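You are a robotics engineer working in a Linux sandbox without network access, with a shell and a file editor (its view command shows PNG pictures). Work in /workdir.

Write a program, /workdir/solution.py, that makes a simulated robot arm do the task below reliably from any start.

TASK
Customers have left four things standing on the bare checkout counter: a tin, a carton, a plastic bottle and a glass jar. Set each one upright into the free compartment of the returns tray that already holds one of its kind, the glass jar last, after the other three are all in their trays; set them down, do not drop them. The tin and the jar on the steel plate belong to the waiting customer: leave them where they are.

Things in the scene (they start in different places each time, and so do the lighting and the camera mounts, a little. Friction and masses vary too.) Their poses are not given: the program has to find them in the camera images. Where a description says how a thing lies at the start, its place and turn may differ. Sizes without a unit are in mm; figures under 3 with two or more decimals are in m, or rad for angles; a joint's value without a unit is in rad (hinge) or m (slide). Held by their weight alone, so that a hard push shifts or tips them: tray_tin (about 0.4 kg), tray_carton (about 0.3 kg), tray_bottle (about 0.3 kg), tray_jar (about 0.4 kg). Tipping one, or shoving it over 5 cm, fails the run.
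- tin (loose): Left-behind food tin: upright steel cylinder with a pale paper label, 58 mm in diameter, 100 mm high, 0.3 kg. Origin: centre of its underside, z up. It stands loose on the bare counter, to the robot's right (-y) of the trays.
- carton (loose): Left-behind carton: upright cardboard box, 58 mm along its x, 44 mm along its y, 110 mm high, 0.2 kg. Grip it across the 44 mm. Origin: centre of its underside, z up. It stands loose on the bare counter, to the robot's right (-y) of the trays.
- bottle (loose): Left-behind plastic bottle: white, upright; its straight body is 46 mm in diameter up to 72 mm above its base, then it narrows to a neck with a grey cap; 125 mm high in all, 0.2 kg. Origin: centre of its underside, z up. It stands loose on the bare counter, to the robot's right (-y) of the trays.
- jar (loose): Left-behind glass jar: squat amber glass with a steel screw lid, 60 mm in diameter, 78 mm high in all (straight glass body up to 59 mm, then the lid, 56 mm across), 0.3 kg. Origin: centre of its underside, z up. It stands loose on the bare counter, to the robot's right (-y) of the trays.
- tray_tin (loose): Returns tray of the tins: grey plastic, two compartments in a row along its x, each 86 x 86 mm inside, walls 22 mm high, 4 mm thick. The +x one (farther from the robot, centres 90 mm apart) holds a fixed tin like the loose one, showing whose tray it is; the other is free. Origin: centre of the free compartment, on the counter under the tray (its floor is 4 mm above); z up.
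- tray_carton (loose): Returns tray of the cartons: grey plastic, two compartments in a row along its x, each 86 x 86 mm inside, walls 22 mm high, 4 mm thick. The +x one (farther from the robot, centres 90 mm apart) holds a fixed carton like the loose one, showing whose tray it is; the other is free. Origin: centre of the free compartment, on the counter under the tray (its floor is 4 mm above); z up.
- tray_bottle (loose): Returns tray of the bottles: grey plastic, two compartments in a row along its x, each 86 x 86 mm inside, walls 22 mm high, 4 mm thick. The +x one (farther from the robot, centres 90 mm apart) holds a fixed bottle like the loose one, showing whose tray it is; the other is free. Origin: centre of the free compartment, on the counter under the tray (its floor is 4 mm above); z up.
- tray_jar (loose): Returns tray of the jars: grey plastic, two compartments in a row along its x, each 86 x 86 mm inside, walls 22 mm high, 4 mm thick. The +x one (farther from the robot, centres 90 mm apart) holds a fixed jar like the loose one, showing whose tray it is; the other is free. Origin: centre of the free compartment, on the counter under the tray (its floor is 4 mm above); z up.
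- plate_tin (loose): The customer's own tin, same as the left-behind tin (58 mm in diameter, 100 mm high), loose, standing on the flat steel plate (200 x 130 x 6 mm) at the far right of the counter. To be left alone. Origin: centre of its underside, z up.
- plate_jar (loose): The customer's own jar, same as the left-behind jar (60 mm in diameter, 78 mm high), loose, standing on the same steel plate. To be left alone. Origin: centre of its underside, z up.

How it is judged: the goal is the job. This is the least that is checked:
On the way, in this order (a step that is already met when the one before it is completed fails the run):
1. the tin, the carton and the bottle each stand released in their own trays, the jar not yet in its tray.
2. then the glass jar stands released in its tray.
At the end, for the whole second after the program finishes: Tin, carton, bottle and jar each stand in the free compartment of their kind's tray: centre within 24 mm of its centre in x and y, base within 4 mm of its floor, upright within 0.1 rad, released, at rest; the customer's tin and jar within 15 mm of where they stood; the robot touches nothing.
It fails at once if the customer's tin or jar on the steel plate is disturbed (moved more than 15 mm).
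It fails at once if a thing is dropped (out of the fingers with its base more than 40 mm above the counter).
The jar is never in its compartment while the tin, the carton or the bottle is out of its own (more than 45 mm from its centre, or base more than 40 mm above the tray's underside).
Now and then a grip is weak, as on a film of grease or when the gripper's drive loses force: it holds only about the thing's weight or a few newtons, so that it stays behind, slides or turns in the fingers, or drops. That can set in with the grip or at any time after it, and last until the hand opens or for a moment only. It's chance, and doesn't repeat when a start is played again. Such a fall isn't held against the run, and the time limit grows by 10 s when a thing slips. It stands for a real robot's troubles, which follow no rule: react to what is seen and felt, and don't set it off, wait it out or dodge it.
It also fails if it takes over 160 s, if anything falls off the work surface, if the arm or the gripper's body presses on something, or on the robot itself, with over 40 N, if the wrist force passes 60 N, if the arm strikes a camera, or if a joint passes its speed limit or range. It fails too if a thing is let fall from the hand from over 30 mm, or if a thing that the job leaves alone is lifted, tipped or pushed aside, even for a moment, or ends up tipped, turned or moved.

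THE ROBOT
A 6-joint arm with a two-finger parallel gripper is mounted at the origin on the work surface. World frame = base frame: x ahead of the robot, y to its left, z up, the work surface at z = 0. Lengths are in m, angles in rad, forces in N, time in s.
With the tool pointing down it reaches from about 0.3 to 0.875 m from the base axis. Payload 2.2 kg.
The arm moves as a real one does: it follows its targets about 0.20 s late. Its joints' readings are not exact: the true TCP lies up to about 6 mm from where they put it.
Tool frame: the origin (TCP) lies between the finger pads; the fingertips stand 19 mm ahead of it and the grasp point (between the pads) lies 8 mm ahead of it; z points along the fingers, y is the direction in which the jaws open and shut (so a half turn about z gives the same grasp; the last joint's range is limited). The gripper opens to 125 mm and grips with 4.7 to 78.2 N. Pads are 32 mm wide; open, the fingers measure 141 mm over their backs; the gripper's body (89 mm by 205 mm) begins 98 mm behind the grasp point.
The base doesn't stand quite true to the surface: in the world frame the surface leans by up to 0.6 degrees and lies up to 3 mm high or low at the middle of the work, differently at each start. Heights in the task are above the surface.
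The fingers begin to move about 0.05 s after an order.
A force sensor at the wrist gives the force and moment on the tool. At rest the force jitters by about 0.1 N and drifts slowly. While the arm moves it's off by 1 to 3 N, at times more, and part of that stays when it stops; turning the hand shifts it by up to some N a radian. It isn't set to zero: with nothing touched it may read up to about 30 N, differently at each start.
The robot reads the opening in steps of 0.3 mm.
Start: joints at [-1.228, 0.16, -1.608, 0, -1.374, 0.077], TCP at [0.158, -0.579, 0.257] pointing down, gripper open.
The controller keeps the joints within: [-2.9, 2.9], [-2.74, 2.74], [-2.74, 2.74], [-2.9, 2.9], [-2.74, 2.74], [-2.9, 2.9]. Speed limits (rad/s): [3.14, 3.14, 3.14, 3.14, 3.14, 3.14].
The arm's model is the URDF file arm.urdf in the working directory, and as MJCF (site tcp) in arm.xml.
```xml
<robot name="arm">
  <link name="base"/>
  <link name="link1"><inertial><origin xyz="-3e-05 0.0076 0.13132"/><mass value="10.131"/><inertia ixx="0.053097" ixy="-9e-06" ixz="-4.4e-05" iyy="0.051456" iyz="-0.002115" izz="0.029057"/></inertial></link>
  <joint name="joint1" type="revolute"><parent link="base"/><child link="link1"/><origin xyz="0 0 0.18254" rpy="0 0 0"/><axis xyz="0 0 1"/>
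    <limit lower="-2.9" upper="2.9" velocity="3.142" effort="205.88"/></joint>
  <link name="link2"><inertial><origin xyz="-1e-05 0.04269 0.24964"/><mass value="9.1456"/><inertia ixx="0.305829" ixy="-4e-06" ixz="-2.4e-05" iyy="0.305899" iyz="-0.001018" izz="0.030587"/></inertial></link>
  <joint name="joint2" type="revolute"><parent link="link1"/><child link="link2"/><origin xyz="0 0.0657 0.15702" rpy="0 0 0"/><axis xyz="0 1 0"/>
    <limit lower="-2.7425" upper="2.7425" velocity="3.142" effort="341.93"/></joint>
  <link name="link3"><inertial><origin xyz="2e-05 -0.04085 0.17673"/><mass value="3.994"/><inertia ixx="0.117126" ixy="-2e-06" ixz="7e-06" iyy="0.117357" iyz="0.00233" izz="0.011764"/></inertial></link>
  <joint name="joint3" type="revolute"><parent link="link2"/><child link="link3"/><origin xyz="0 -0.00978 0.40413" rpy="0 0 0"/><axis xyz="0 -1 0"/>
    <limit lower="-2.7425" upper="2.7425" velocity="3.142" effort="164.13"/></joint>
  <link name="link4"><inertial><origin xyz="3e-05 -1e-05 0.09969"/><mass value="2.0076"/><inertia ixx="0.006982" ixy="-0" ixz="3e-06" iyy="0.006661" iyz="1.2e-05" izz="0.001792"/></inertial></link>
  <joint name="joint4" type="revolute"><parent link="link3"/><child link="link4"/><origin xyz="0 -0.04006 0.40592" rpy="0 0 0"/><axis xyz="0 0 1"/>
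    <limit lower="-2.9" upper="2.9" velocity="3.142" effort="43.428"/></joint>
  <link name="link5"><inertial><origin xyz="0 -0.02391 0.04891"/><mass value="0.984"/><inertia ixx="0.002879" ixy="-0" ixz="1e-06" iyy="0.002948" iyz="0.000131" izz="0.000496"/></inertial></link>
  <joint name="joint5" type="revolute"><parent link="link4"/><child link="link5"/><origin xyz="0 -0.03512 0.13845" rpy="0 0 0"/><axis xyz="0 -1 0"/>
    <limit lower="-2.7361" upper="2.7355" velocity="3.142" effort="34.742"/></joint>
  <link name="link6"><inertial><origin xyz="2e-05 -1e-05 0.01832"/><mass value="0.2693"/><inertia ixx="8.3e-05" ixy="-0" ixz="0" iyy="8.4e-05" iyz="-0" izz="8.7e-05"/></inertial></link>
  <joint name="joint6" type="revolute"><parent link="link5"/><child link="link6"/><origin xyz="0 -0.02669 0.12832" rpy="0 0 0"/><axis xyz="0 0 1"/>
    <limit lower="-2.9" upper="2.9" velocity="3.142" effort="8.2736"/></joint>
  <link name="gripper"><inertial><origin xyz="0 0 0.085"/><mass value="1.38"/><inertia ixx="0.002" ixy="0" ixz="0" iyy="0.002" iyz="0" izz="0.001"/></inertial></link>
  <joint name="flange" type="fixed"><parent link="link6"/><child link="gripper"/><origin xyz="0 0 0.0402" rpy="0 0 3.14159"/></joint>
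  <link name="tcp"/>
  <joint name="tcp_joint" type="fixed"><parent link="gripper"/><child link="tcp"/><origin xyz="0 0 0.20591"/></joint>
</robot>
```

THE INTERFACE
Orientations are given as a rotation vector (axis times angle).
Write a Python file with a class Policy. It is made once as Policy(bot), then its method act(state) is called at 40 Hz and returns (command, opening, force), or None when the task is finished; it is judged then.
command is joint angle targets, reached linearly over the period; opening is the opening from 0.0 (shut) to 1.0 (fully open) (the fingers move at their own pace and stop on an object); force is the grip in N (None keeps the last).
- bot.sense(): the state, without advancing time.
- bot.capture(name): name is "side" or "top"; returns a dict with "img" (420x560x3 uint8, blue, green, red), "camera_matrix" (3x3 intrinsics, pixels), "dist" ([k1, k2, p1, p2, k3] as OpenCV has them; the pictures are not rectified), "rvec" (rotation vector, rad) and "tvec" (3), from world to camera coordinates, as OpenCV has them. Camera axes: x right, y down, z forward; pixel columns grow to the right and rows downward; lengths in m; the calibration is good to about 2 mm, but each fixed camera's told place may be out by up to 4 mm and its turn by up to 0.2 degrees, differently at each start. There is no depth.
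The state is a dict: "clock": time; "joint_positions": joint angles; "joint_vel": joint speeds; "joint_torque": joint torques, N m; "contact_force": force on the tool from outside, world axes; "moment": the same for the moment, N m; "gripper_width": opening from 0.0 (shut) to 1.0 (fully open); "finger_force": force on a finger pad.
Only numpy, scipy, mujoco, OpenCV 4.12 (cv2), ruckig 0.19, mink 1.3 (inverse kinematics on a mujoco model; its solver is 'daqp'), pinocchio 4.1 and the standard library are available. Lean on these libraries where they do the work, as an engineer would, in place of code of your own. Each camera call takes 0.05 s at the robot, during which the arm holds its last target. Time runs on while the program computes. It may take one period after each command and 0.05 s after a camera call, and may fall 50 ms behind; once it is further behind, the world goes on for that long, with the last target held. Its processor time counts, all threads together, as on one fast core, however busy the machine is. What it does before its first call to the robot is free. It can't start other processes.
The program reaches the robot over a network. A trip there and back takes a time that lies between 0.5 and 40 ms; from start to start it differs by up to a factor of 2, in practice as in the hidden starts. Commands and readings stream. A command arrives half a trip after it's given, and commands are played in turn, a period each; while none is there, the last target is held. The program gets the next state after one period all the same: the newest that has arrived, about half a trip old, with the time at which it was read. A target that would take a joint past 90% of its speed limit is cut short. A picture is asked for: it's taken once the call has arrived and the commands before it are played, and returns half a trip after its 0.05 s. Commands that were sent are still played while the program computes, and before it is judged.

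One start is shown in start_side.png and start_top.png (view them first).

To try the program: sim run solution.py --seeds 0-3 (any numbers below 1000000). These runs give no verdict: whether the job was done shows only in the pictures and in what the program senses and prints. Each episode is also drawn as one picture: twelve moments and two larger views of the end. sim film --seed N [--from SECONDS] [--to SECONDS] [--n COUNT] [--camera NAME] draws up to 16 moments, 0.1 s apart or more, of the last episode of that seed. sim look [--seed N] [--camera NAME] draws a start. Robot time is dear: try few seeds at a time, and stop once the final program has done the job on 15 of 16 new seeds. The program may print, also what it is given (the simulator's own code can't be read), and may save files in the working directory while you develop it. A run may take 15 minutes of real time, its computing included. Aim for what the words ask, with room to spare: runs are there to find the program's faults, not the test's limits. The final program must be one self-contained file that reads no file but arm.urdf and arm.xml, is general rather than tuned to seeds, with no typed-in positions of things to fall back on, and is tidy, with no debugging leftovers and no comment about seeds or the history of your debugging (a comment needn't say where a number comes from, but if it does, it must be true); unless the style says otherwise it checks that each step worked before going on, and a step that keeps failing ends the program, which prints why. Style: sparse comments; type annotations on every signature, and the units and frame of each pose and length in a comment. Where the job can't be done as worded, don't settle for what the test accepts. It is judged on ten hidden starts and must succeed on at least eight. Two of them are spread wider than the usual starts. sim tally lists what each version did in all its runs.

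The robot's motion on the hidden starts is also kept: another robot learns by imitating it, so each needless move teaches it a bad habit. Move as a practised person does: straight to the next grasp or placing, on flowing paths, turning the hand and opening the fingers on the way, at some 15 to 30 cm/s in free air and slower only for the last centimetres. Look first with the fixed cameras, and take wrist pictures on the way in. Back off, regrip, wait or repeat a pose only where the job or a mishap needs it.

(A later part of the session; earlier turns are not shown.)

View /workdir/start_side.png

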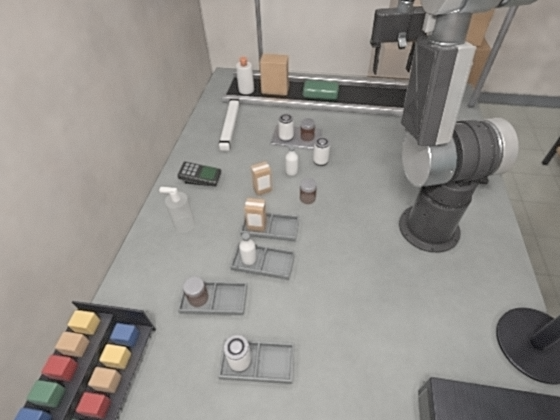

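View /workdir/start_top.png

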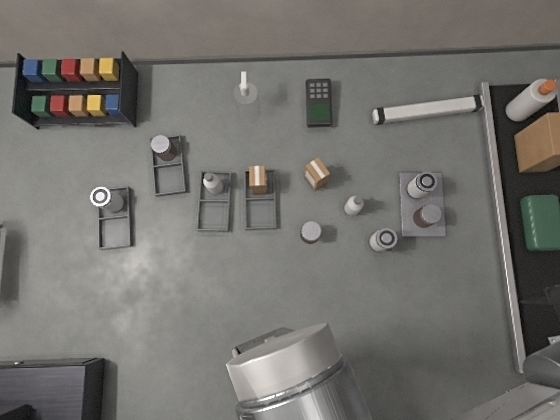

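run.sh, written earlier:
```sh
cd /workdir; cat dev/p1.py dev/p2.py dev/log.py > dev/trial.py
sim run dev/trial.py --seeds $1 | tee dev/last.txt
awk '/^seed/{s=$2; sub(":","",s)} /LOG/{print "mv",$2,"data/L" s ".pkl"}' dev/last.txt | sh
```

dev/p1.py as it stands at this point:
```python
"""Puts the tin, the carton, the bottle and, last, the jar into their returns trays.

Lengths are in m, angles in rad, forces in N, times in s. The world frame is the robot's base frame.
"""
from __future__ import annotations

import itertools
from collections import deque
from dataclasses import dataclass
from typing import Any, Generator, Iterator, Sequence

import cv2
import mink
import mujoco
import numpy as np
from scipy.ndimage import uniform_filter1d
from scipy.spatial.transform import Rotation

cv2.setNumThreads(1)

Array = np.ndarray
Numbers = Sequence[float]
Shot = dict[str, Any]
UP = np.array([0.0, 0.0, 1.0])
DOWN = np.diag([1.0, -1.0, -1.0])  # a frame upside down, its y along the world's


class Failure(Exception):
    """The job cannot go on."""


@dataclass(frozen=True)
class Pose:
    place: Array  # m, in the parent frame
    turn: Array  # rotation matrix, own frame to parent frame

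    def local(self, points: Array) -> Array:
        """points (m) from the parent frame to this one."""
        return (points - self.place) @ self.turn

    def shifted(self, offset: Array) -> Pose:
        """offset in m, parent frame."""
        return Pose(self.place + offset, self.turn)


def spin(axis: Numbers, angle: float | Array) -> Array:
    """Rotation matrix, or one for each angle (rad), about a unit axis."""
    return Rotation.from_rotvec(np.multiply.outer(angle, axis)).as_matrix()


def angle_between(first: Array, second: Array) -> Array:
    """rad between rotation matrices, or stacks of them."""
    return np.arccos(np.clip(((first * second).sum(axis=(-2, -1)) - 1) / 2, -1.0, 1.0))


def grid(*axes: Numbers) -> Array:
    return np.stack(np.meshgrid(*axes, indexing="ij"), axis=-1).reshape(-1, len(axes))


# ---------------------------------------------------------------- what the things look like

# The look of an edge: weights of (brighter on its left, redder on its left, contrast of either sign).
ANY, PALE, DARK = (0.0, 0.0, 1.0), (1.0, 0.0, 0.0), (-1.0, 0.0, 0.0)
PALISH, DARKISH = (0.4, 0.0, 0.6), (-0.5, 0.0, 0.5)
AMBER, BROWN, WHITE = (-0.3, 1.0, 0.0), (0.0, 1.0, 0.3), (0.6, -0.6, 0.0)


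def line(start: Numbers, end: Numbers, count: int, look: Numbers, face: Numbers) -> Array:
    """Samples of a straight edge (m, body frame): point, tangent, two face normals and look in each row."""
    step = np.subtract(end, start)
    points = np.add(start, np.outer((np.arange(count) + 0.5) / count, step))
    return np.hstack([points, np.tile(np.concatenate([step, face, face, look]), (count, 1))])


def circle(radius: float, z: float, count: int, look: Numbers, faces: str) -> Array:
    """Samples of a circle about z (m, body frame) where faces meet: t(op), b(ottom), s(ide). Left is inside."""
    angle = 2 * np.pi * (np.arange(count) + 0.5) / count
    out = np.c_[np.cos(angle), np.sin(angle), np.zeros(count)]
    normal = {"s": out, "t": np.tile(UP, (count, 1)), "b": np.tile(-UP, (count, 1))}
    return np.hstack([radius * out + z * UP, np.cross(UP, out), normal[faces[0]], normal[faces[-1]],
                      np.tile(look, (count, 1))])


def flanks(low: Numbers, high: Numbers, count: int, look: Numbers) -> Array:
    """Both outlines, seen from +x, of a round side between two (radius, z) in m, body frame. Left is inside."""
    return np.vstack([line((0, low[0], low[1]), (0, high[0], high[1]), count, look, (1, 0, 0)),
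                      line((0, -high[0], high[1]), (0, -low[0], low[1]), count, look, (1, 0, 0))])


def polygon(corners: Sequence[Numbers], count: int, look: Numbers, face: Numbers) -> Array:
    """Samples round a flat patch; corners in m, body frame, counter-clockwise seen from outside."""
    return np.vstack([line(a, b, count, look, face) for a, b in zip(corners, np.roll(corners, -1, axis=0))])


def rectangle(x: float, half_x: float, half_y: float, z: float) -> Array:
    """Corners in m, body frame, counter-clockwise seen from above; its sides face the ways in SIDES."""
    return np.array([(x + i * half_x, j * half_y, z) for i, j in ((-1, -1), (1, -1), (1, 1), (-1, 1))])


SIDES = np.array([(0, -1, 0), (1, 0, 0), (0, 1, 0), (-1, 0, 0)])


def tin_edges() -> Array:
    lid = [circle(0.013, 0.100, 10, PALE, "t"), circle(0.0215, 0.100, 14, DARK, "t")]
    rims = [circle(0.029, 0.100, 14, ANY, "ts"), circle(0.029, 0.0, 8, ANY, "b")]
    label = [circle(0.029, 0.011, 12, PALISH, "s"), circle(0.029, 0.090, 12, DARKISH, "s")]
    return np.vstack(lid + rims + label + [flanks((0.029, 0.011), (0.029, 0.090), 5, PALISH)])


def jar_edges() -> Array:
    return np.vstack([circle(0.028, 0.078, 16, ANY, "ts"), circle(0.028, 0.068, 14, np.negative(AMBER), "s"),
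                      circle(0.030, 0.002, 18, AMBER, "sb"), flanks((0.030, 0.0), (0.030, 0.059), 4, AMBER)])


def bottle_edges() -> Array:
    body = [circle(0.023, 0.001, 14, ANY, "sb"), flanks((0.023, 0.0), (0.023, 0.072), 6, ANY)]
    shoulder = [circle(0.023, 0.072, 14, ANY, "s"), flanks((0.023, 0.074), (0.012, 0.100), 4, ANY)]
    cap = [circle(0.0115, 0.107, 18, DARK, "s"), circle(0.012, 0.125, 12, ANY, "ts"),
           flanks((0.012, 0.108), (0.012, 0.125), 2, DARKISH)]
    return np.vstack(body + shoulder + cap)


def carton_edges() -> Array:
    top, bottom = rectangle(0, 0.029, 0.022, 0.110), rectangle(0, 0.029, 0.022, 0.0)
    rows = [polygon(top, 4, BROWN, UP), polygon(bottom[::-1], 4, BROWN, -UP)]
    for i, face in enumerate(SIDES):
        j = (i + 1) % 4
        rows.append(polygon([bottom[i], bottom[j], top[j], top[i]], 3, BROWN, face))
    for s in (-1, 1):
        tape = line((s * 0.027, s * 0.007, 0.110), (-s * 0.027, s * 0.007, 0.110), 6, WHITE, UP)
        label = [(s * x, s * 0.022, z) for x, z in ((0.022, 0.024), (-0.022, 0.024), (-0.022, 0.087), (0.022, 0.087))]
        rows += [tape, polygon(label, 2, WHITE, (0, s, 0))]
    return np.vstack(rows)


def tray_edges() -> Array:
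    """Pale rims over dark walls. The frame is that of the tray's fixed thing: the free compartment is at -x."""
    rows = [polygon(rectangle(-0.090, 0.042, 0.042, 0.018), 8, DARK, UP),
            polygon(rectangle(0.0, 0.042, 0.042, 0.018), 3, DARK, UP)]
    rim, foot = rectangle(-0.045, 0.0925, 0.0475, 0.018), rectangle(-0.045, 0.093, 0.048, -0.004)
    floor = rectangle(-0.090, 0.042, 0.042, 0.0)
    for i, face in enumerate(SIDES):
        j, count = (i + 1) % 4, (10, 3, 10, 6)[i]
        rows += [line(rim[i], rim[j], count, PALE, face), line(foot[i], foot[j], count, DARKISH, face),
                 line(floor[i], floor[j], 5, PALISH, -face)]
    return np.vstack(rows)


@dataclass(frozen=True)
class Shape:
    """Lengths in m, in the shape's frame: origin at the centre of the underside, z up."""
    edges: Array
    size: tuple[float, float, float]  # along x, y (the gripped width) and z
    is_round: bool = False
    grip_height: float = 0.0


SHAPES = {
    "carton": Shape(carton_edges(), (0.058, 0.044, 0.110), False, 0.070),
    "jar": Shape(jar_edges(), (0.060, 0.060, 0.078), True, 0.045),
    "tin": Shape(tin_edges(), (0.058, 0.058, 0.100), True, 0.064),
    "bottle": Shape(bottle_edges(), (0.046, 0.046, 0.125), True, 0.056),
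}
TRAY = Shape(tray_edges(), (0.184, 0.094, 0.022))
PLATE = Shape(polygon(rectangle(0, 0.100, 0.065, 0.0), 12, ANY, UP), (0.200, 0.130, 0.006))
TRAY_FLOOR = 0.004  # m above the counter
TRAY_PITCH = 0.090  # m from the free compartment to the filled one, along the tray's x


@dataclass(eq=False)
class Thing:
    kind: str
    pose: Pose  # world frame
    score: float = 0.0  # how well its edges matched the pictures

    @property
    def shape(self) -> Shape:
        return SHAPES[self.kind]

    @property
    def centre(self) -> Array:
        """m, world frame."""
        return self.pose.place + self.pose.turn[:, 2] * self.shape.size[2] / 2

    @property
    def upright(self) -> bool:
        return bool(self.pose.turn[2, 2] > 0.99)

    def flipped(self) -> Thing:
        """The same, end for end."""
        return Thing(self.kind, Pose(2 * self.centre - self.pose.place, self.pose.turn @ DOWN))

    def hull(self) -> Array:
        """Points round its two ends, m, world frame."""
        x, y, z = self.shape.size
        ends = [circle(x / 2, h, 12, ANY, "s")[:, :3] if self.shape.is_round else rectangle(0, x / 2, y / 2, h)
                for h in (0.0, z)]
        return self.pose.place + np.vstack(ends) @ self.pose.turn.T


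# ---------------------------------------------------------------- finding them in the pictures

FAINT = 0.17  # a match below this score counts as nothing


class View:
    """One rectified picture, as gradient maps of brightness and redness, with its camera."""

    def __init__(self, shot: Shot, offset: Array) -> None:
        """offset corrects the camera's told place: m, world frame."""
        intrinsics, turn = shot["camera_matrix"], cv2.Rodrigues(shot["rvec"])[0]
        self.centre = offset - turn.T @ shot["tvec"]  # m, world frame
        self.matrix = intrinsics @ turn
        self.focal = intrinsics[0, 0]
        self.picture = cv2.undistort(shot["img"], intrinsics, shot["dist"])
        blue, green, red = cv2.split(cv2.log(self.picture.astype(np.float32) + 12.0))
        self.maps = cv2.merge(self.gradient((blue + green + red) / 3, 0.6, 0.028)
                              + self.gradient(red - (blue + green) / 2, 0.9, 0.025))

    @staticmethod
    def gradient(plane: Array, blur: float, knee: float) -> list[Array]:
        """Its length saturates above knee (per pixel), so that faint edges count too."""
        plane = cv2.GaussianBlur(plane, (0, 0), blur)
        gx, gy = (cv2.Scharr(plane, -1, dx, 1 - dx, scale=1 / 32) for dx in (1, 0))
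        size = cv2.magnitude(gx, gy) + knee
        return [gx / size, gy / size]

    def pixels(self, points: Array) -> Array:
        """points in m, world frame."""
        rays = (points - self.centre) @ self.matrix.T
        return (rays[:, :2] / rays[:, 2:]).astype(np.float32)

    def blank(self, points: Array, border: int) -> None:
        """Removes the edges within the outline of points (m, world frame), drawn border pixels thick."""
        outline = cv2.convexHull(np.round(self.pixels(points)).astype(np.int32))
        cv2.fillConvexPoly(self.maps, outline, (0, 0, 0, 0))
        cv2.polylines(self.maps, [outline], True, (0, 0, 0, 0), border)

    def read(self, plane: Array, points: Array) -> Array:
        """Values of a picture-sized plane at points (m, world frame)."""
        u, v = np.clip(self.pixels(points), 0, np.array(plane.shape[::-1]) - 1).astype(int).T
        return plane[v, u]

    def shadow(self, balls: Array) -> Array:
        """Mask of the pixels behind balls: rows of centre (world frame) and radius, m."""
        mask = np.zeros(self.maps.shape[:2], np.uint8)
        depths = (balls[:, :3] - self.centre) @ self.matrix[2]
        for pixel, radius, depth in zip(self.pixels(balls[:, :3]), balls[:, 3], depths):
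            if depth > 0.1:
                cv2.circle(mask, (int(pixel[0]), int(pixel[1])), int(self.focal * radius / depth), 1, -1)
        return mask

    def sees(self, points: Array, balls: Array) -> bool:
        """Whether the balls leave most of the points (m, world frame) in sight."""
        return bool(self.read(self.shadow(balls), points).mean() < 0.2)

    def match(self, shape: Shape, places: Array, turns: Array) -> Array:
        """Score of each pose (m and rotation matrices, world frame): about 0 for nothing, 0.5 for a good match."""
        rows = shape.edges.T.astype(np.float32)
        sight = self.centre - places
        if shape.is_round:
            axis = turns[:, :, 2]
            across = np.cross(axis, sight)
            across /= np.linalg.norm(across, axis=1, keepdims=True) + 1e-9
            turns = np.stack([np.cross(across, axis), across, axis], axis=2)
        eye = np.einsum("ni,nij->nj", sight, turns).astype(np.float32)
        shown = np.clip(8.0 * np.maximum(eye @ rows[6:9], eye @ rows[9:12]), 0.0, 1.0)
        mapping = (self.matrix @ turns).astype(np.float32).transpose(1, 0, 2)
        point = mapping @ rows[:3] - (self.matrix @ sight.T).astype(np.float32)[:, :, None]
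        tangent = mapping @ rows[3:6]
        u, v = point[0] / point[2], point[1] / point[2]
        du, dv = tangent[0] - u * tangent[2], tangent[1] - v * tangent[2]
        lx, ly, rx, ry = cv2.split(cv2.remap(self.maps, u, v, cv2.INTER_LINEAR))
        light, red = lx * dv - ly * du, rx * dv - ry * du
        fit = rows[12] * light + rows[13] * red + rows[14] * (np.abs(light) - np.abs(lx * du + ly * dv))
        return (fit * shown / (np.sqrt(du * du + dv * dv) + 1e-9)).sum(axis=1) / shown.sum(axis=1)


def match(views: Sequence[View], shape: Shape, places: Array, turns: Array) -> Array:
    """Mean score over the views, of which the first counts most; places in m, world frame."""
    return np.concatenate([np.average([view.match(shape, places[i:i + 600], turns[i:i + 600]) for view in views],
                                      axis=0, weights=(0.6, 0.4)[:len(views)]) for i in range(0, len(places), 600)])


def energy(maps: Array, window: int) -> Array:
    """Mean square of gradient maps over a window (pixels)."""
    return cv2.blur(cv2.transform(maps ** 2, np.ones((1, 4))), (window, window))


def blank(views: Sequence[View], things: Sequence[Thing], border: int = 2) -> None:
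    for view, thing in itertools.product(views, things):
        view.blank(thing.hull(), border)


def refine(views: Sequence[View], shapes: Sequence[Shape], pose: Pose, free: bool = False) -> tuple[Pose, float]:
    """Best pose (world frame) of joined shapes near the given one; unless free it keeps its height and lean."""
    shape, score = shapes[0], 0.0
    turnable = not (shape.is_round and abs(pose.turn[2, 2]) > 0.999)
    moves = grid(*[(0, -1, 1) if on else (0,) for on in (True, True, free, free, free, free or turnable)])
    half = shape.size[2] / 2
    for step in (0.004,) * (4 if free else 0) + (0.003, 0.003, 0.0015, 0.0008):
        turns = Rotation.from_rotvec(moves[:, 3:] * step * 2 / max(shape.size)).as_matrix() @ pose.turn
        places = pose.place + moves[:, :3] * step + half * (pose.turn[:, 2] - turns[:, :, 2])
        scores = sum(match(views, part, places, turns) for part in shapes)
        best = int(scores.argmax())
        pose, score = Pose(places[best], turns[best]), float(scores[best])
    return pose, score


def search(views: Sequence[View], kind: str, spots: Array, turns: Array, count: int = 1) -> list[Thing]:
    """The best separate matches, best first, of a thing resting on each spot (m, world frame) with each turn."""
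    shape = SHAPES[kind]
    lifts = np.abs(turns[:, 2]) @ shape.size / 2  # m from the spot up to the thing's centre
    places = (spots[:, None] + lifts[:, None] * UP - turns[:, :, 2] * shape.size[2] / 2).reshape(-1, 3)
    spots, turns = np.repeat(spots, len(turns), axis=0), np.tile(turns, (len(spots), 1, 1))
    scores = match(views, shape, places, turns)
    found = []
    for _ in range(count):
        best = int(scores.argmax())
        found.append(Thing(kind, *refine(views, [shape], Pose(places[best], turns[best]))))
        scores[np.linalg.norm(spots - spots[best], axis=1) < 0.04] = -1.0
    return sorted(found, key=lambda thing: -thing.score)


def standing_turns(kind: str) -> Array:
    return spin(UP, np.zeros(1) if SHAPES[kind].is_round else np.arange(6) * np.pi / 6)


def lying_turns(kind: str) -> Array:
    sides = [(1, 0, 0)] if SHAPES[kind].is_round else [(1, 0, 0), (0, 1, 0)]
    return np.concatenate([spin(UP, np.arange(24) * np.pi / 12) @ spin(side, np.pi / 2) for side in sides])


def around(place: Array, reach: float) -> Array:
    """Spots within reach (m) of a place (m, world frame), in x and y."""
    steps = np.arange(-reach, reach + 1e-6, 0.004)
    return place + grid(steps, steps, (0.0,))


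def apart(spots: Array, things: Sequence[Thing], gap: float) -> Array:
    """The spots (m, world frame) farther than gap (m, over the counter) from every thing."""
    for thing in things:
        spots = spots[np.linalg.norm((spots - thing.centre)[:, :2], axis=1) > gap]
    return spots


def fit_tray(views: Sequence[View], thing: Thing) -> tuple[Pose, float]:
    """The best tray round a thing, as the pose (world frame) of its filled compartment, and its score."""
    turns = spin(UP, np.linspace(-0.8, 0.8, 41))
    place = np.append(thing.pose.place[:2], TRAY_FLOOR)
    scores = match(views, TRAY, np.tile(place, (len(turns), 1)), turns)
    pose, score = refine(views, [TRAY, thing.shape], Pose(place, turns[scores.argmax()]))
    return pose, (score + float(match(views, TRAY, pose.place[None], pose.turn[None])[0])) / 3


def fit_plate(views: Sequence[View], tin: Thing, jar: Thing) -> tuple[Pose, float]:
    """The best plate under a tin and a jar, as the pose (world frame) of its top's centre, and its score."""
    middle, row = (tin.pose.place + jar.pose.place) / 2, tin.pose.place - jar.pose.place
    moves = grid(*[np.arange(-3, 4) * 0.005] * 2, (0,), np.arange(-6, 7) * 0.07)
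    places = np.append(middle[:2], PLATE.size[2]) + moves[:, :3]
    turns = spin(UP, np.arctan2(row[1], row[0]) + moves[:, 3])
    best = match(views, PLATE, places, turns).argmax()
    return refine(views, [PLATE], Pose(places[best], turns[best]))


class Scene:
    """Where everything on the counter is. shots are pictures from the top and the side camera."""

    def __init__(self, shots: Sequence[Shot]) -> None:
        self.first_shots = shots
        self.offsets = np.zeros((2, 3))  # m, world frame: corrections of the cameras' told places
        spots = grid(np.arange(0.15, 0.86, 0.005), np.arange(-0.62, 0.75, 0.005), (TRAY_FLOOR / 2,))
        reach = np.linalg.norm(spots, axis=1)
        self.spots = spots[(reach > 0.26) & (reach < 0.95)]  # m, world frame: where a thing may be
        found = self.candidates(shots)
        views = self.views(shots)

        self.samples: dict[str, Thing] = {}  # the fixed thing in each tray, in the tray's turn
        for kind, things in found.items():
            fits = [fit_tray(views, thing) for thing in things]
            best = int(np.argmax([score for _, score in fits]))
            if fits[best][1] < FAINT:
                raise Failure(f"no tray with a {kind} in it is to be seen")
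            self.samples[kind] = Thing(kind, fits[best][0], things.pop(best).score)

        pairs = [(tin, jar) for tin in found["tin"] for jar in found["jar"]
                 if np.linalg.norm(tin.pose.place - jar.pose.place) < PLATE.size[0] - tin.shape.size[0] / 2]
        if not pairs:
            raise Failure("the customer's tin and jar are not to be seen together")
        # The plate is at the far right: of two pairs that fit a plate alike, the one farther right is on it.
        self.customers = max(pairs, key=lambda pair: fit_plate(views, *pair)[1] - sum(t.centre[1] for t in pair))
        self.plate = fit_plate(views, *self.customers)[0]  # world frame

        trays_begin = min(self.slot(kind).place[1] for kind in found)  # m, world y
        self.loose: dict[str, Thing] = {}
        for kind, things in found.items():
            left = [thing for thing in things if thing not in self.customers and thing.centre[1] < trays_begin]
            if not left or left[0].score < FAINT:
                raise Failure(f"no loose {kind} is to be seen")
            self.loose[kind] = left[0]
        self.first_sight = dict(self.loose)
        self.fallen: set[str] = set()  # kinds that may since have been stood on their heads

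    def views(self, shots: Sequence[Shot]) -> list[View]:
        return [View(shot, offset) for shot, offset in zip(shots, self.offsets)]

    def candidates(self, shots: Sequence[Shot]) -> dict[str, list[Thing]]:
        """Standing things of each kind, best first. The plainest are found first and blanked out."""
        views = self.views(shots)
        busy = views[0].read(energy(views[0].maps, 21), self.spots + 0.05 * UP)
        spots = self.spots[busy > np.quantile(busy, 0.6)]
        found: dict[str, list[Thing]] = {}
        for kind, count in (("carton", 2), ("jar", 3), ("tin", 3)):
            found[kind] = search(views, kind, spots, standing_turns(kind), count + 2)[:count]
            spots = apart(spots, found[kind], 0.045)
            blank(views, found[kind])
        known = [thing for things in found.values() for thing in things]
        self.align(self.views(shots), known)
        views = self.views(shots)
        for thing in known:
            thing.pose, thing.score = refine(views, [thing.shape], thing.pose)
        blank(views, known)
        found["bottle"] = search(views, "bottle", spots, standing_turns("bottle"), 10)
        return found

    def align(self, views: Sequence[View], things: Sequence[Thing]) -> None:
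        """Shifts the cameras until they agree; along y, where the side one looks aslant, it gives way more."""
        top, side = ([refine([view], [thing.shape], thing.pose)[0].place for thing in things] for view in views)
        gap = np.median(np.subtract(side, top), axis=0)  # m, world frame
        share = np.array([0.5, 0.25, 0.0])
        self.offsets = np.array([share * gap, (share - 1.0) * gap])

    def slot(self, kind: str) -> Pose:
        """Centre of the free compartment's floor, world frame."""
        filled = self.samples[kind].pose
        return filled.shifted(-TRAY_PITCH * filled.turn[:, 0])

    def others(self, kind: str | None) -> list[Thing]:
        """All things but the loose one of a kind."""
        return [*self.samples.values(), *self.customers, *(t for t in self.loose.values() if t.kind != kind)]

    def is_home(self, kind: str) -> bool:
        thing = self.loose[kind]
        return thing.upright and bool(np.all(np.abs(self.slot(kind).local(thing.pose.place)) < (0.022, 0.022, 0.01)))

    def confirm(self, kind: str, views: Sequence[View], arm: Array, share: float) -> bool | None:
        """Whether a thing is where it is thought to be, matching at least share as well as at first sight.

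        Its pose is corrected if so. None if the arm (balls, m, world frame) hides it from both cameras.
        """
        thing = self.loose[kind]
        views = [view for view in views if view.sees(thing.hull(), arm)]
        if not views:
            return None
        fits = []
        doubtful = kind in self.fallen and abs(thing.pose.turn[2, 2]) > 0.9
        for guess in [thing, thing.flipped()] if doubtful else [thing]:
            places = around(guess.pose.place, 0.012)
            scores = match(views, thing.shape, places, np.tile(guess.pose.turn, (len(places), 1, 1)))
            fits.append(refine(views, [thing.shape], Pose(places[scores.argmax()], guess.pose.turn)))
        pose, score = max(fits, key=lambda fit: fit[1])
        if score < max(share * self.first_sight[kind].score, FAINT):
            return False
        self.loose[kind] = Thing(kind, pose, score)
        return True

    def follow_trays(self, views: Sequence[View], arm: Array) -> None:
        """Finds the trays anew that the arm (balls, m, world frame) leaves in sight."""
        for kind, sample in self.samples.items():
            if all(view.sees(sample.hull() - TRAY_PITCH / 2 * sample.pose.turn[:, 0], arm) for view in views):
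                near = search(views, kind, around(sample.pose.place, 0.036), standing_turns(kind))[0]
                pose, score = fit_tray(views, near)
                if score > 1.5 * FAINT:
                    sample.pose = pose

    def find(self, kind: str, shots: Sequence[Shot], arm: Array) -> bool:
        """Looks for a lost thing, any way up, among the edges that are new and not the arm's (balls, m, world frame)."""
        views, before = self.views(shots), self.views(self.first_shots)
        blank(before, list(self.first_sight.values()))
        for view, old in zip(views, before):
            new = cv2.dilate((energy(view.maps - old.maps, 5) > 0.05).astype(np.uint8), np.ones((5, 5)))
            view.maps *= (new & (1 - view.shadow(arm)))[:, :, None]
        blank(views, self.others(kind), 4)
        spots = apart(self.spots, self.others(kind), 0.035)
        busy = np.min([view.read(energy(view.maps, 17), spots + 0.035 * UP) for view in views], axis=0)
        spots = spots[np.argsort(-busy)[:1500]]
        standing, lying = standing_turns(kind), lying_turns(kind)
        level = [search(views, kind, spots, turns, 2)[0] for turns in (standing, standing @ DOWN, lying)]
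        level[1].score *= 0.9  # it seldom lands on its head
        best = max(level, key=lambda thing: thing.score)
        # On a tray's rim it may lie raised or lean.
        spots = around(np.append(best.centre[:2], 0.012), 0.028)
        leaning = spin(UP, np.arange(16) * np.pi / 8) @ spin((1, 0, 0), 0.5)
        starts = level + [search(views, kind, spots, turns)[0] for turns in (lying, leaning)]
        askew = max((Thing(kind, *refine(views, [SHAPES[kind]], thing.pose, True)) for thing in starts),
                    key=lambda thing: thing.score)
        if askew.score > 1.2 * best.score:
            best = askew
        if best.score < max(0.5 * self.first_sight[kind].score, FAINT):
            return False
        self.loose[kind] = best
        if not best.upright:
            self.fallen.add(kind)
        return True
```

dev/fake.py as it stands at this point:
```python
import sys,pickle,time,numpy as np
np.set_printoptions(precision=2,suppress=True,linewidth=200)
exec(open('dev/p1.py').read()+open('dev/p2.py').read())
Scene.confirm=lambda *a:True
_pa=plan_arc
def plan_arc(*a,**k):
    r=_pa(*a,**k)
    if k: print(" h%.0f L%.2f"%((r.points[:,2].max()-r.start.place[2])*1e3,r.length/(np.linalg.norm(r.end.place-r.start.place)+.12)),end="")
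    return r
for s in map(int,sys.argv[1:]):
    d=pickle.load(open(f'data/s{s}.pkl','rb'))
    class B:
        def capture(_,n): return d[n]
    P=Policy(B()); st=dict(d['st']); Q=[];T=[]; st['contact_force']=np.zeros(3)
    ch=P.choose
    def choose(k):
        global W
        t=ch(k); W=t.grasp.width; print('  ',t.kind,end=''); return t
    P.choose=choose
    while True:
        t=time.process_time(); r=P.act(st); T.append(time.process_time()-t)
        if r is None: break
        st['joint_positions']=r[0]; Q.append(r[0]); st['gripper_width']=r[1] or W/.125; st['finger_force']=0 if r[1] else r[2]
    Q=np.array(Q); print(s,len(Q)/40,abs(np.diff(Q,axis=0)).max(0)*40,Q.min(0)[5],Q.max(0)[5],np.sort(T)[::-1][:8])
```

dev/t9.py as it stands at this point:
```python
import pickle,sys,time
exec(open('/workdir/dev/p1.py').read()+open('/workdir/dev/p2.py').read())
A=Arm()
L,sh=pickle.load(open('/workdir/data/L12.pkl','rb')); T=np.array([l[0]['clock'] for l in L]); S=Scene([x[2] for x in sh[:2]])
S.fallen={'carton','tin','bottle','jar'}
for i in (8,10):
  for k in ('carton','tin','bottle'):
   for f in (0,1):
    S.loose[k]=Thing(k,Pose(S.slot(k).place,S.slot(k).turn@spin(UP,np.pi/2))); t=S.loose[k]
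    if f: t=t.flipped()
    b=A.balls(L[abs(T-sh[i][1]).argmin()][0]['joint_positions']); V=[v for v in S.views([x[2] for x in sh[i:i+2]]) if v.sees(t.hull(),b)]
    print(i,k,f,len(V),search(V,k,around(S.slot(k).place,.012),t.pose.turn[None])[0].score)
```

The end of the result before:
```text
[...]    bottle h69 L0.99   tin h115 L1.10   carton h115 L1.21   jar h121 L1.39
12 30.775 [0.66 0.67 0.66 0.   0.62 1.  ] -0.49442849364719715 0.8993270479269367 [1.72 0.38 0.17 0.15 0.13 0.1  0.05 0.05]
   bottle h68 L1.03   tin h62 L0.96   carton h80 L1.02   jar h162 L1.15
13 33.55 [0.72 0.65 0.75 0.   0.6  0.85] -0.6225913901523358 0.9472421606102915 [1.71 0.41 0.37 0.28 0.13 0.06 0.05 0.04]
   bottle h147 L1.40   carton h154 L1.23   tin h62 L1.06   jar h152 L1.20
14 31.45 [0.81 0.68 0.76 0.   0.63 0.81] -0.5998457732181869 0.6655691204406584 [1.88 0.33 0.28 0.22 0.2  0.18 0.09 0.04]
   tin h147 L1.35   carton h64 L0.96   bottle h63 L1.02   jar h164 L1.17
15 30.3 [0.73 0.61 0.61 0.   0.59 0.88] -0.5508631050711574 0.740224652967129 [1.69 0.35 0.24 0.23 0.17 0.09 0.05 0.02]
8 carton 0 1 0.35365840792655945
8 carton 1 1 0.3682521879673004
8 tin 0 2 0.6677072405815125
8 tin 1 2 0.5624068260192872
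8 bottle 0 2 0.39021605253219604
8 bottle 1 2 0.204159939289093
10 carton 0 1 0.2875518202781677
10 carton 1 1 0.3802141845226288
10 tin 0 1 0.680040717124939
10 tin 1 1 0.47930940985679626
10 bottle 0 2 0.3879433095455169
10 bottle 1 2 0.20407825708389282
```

```bash
cd /workdir; python - <<'E'
s=open('dev/p1.py').read()
def rep(a,b):
    global s
    assert a in s,a
    s=s.replace(a,b)
rep('''        if not views:
            return None
        fits = []
        doubtful = kind in self.fallen and abs(thing.pose.turn[2, 2]) > 0.9
''','''        doubtful = kind in self.fallen and abs(thing.pose.turn[2, 2]) > 0.9
        if len(views) < (2 if doubtful else 1):
            return None
        fits = []
''')
rep("None if the arm (balls, m, world frame) hides it from both cameras.","None if the arm (balls, m, world frame) hides too much of it.")
open('dev/p1.py','w').write(s)
E
echo '{"verb":0,"kinds":["tin","carton","bottle","jar"],"n":2,"frac":[0.0,0.9],"ticks":7}' > dev/cfg.json
bash dev/run.sh 16-19 | grep -v -e LOG
```

```text
seed 16: ran (55.73 s, 2.49 s of it while the program computed)
  peaks (forces smoothed over 0.04 s; joint_speed as a share of its limit): {'wrist_N': 13.88, 'joint_speed': 0.61}
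  printed:
      inject tin 21.8 [0.405 0.145 0.135]
    22.3 s: the tin slipped in the fingers.
      find tin True [0.46  0.212 0.031] [0.49 0.87 0.  ] 0.54/0.51
    32.7 s: the tin had to be set down on the counter first.
      inject jar 44.4 [0.442 0.047 0.111]
    44.9 s: the jar slipped in the fingers.
      find jar True [0.467 0.058 0.041] [0. 0. 1.] 0.66/0.63
    Done: all four things stand in their trays.
seed 17: ran (62.24 s, 3.37 s of it while the program computed)
  peaks (forces smoothed over 0.04 s; joint_speed as a share of its limit): {'wrist_N': 12.67, 'joint_speed': 0.38}
  printed:
      inject tin 12.5 [0.423 0.241 0.137]
    13.0 s: the tin slipped in the fingers.
      find tin True [0.464 0.168 0.038] [0.09 0.99 0.1 ] 0.36/0.62
      inject carton 19.6 [ 0.64  -0.172  0.14 ]
    20.1 s: the carton slipped in the fingers.
      find carton True [ 0.639 -0.181  0.057] [0. 0. 1.] 0.48/0.50
    32.3 s: the tin could not be gripped firmly.
      find tin True [0.451 0.169 0.039] [0.06 0.99 0.1 ] 0.36/0.62
    38.1 s: the tin could not be gripped firmly.
      find tin True [0.464 0.167 0.036] [0.06 0.99 0.09] 0.36/0.62
    43.8 s: the tin could not be gripped firmly.
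      find tin True [0.464 0.167 0.038] [0.08 0.99 0.1 ] 0.37/0.62
    49.5 s: the tin could not be gripped firmly.
      find tin True [0.464 0.167 0.038] [0.08 0.99 0.08] 0.37/0.62
    55.2 s: the tin could not be gripped firmly.
      find tin True [0.464 0.167 0.038] [0.08 0.99 0.09] 0.37/0.62
    60.9 s: the tin could not be gripped firmly.
    Stopped: the tin could not be gripped firmly, and 7 tries with it have failed.
seed 18: ran (29.76 s, 1.73 s of it while the program computed)
  peaks (forces smoothed over 0.04 s; joint_speed as a share of its limit): {'wrist_N': 6.65, 'joint_speed': 0.64}
  printed:
      inject bottle 6.1 [0.512 0.168 0.125]
    6.5 s: the bottle slipped in the fingers.
      find bottle True [0.228 0.239 0.025] [0.24 0.97 0.  ] 0.30/0.41
    12.9 s: the bottle could not be gripped firmly.
      find bottle True [0.153 0.253 0.025] [0.22 0.97 0.  ] 0.38/0.41
    Stopped: there is no clear way to take the carton.
seed 19: ran (79.93 s, 3.3 s of it while the program computed)
  peaks (forces smoothed over 0.04 s; joint_speed as a share of its limit): {'wrist_N': 39.34, 'joint_speed': 0.59}
  printed:
      inject bottle 5.2 [0.451 0.042 0.124]
    5.6 s: the bottle slipped in the fingers.
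      find bottle True [0.465 0.099 0.025] [0.77 0.64 0.  ] 0.28/0.27
      find tin True [ 0.865 -0.128  0.037] [ 0.1   0.99 -0.09] 0.28/0.48
    11.1 s: the tin could not be reached: the hand met something.
    17.0 s: the tin could not be reached: the hand met something.
    23.1 s: the tin could not be reached: the hand met something.
      find tin True [ 0.471 -0.38   0.052] [0. 0. 1.] 0.37/0.48
    44.6 s: the tin touched down too high to be let go in its tray.
      find tin True [0.47  0.233 0.052] [0. 0. 1.] 0.60/0.48
    56.2 s: the tin touched down too high to be let go in its tray.
      find tin True [0.46  0.002 0.052] [0. 0. 1.] 0.52/0.48
    67.3 s: the tin touched down too high to be let go in its tray.
      find tin True [ 0.424 -0.002  0.052] [0. 0. 1.] 0.52/0.48
    78.6 s: the tin touched down too high to be let go in its tray.
    Stopped: the tin touched down too high to be let go in its tray, and 7 tries with it have failed.
seed 16 drawn, picture: /workdir/pics/film_34_16.png
seed 17 drawn, picture: /workdir/pics/film_34_17.png
seed 18 drawn, picture: /workdir/pics/film_34_18.png
seed 19 drawn, picture: /workdir/pics/film_34_19.png
4 run
```

```bash
cd /workdir; python - <<'E'
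import pickle,cv2,numpy as np
o=[]
for s,idx in ((17,(4,)),(18,(2,4)),(19,(2,4,8,10))):
  L,sh=pickle.load(open(f'/workdir/data/L{s}.pkl','rb')); print(s,[(round(x[1],1)) for x in sh[::2]])
  for i in idx: o.append(np.vstack([sh[i][2]['img'][60:360,60:520],sh[i+1][2]['img'][80:380,60:520]]))
o.append(o[0]*0)
cv2.imwrite('/workdir/pics/z.png',np.vstack([np.hstack(o[:4]),np.hstack(o[4:])]))
E
```

View /workdir/pics/z.png

View /workdir/pics/film_34_19.png

```text
17 [0.1, 9.7, 15.7, 22.4, 31.4, 34.6, 40.4, 46.1, 51.8, 57.5]
18 [0.1, 9.0, 15.9, 25.9]
19 [0.1, 8.1, 13.5, 19.5, 25.5, 36.5, 46.9, 58.3, 69.4]
```

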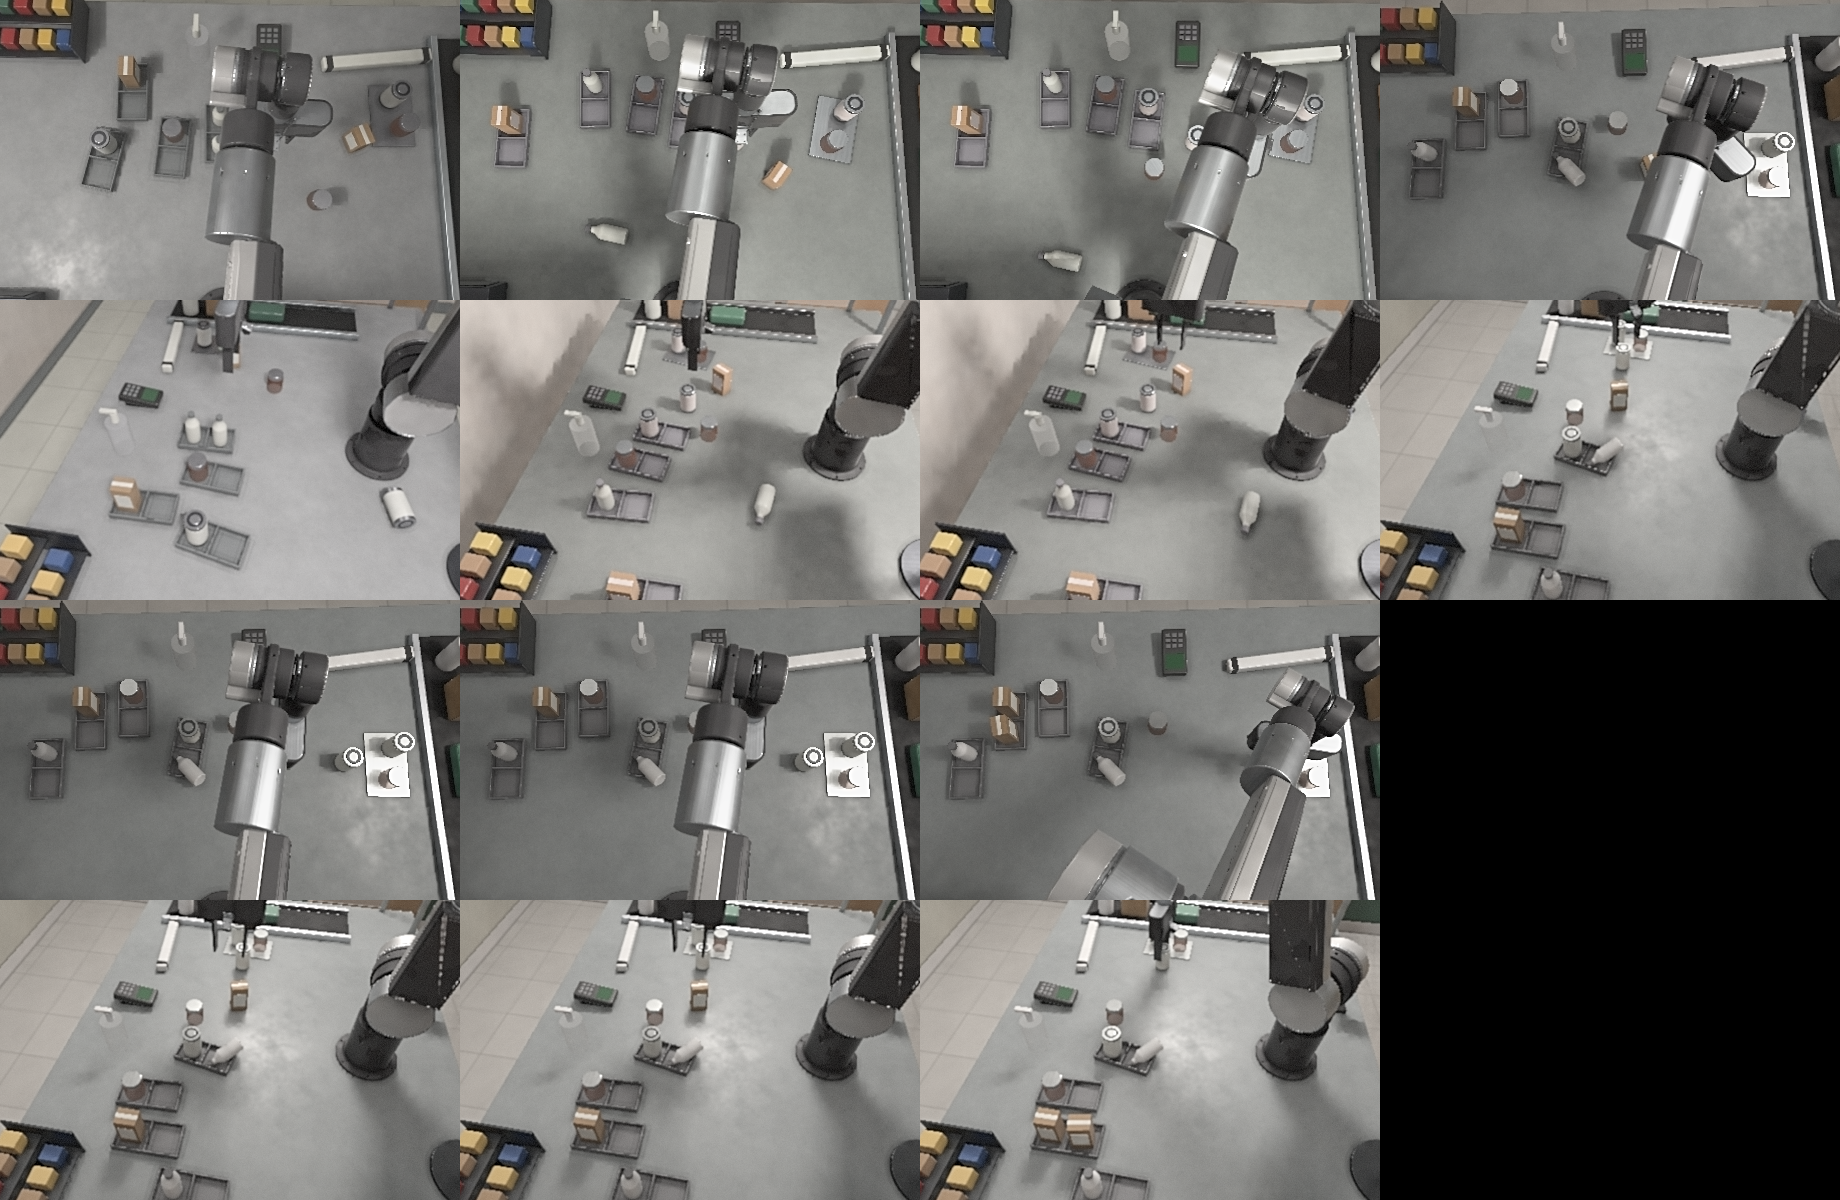

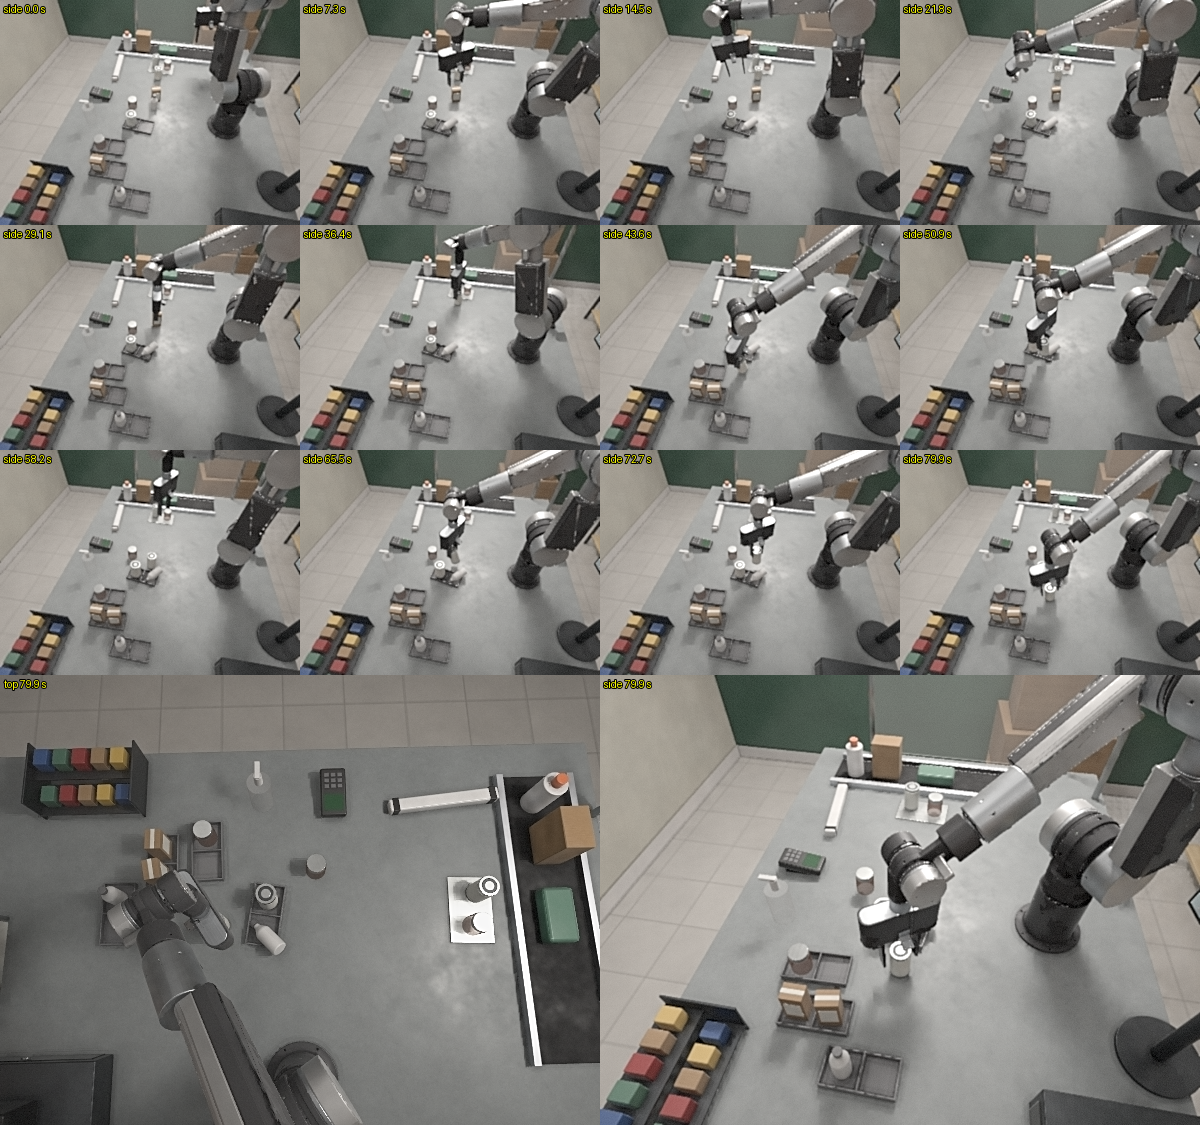

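```bash
cd /workdir; python - <<'E'
import pickle
for s in (16,17,18,19):
    L,sh=pickle.load(open(f'data/L{s}.pkl','rb')); pickle.dump({'st':L[0][0],'top':sh[0][2],'side':sh[1][2]},open(f'data/s{s}.pkl','wb'))
E
mkdir -p data/keep; cp data/L1[236789].pkl data/keep/
OMP_NUM_THREADS=1 python dev/fake.py 16 17 18 19 | sed 's/Done.*//'
cat > dev/t10.py <<'E'
import pickle,sys,time
exec(open('/workdir/dev/p1.py').read()+open('/workdir/dev/p2.py').read())
np.set_printoptions(precision=3,suppress=True)
L,sh=pickle.load(open('/workdir/data/L18.pkl','rb')); S=Scene([x[2] for x in sh[:2]])
for k in SHAPES: print(k,S.slot(k).place,S.loose[k].centre,S.loose[k].pose.turn[:,0])
P=Policy(None); P.scene=S; P.target=L[-2][1][0]; P.hand=P.arm.hand(P.target); print(P.target,P.hand)
for k in ('tin','bottle'): S.loose[k]=Thing(k,S.slot(k))
for g in P.grasps('carton'):
    j=P.arm.follow(Arc(P.hand,g.hand,.05,.1,0),P.target); print(g.room,g.hand.turn[:,0],j)
    if j is not None:
        for go in P.tray_goals(S.loose['carton'],g,Obstacles(S,'carton')): print('  ',P.arm.follow(Arc(g.hand,go,.1,.1,0),j),Arc(g.hand,go,.1,.1,0).points[36])
E
python dev/t10.py
```

```text
   carton h68 L0.99   bottle h62 L0.99   tin h79 L1.01   jar h61 L1.13
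16 32.075 [0.73 0.68 0.71 0.   0.53 0.73] -0.6617459797593603 0.8563663215384217 [1.55 0.38 0.27 0.17 0.05 0.04 0.04 0.03]
   bottle h65 L1.05   tin h65 L0.99   carton h79 L1.04   jar h61 L0.96
17 32.55 [0.7  0.67 0.75 0.   0.58 0.83] -0.9444813587427511 0.8511611661206587 [1.5  0.27 0.24 0.19 0.06 0.04 0.04 0.02]
   bottle h67 L1.07   tin h63 L0.96   carton h120 L1.07   jar h62 L1.02
18 29.45 [0.66 0.69 0.72 0.   0.58 0.6 ] -0.21732283880411934 0.9146980416929383 [1.45 0.26 0.25 0.11 0.09 0.04 0.02 0.02]
   bottle h69 L0.98   carton h62 L0.99   tin h61 L0.96   jar h61 L0.99
19 31.25 [0.66 0.59 0.68 0.   0.59 1.19] -0.5233274481583648 1.7483738950783652 [1.47 0.29 0.26 0.12 0.04 0.04 0.04 0.03]
carton [0.466 0.549 0.004] [ 0.405 -0.258  0.057] [-0.781  0.625  0.   ]
jar [0.582 0.145 0.004] [ 0.422 -0.018  0.041] [1. 0. 0.]
tin [0.538 0.012 0.004] [ 0.517 -0.143  0.052] [1. 0. 0.]
bottle [0.599 0.298 0.004] [ 0.597 -0.105  0.065] [1. 0. 0.]
[ 0.107  0.174 -1.944 -0.    -1.024 -2.407] Pose(place=array([0.537, 0.012, 0.072]), turn=array([[-0.81 ,  0.587,  0.   ],
       [ 0.587,  0.81 , -0.   ],
       [-0.   ,  0.   , -1.   ]]))
0.10278485715389252 [-0.781  0.625  0.   ] None
0.10278485715389252 [-0.781  0.625  0.   ] None
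0.10278485715389252 [ 0.781 -0.625  0.   ] None
0.10278485715389252 [ 0.781 -0.625  0.   ] None
```

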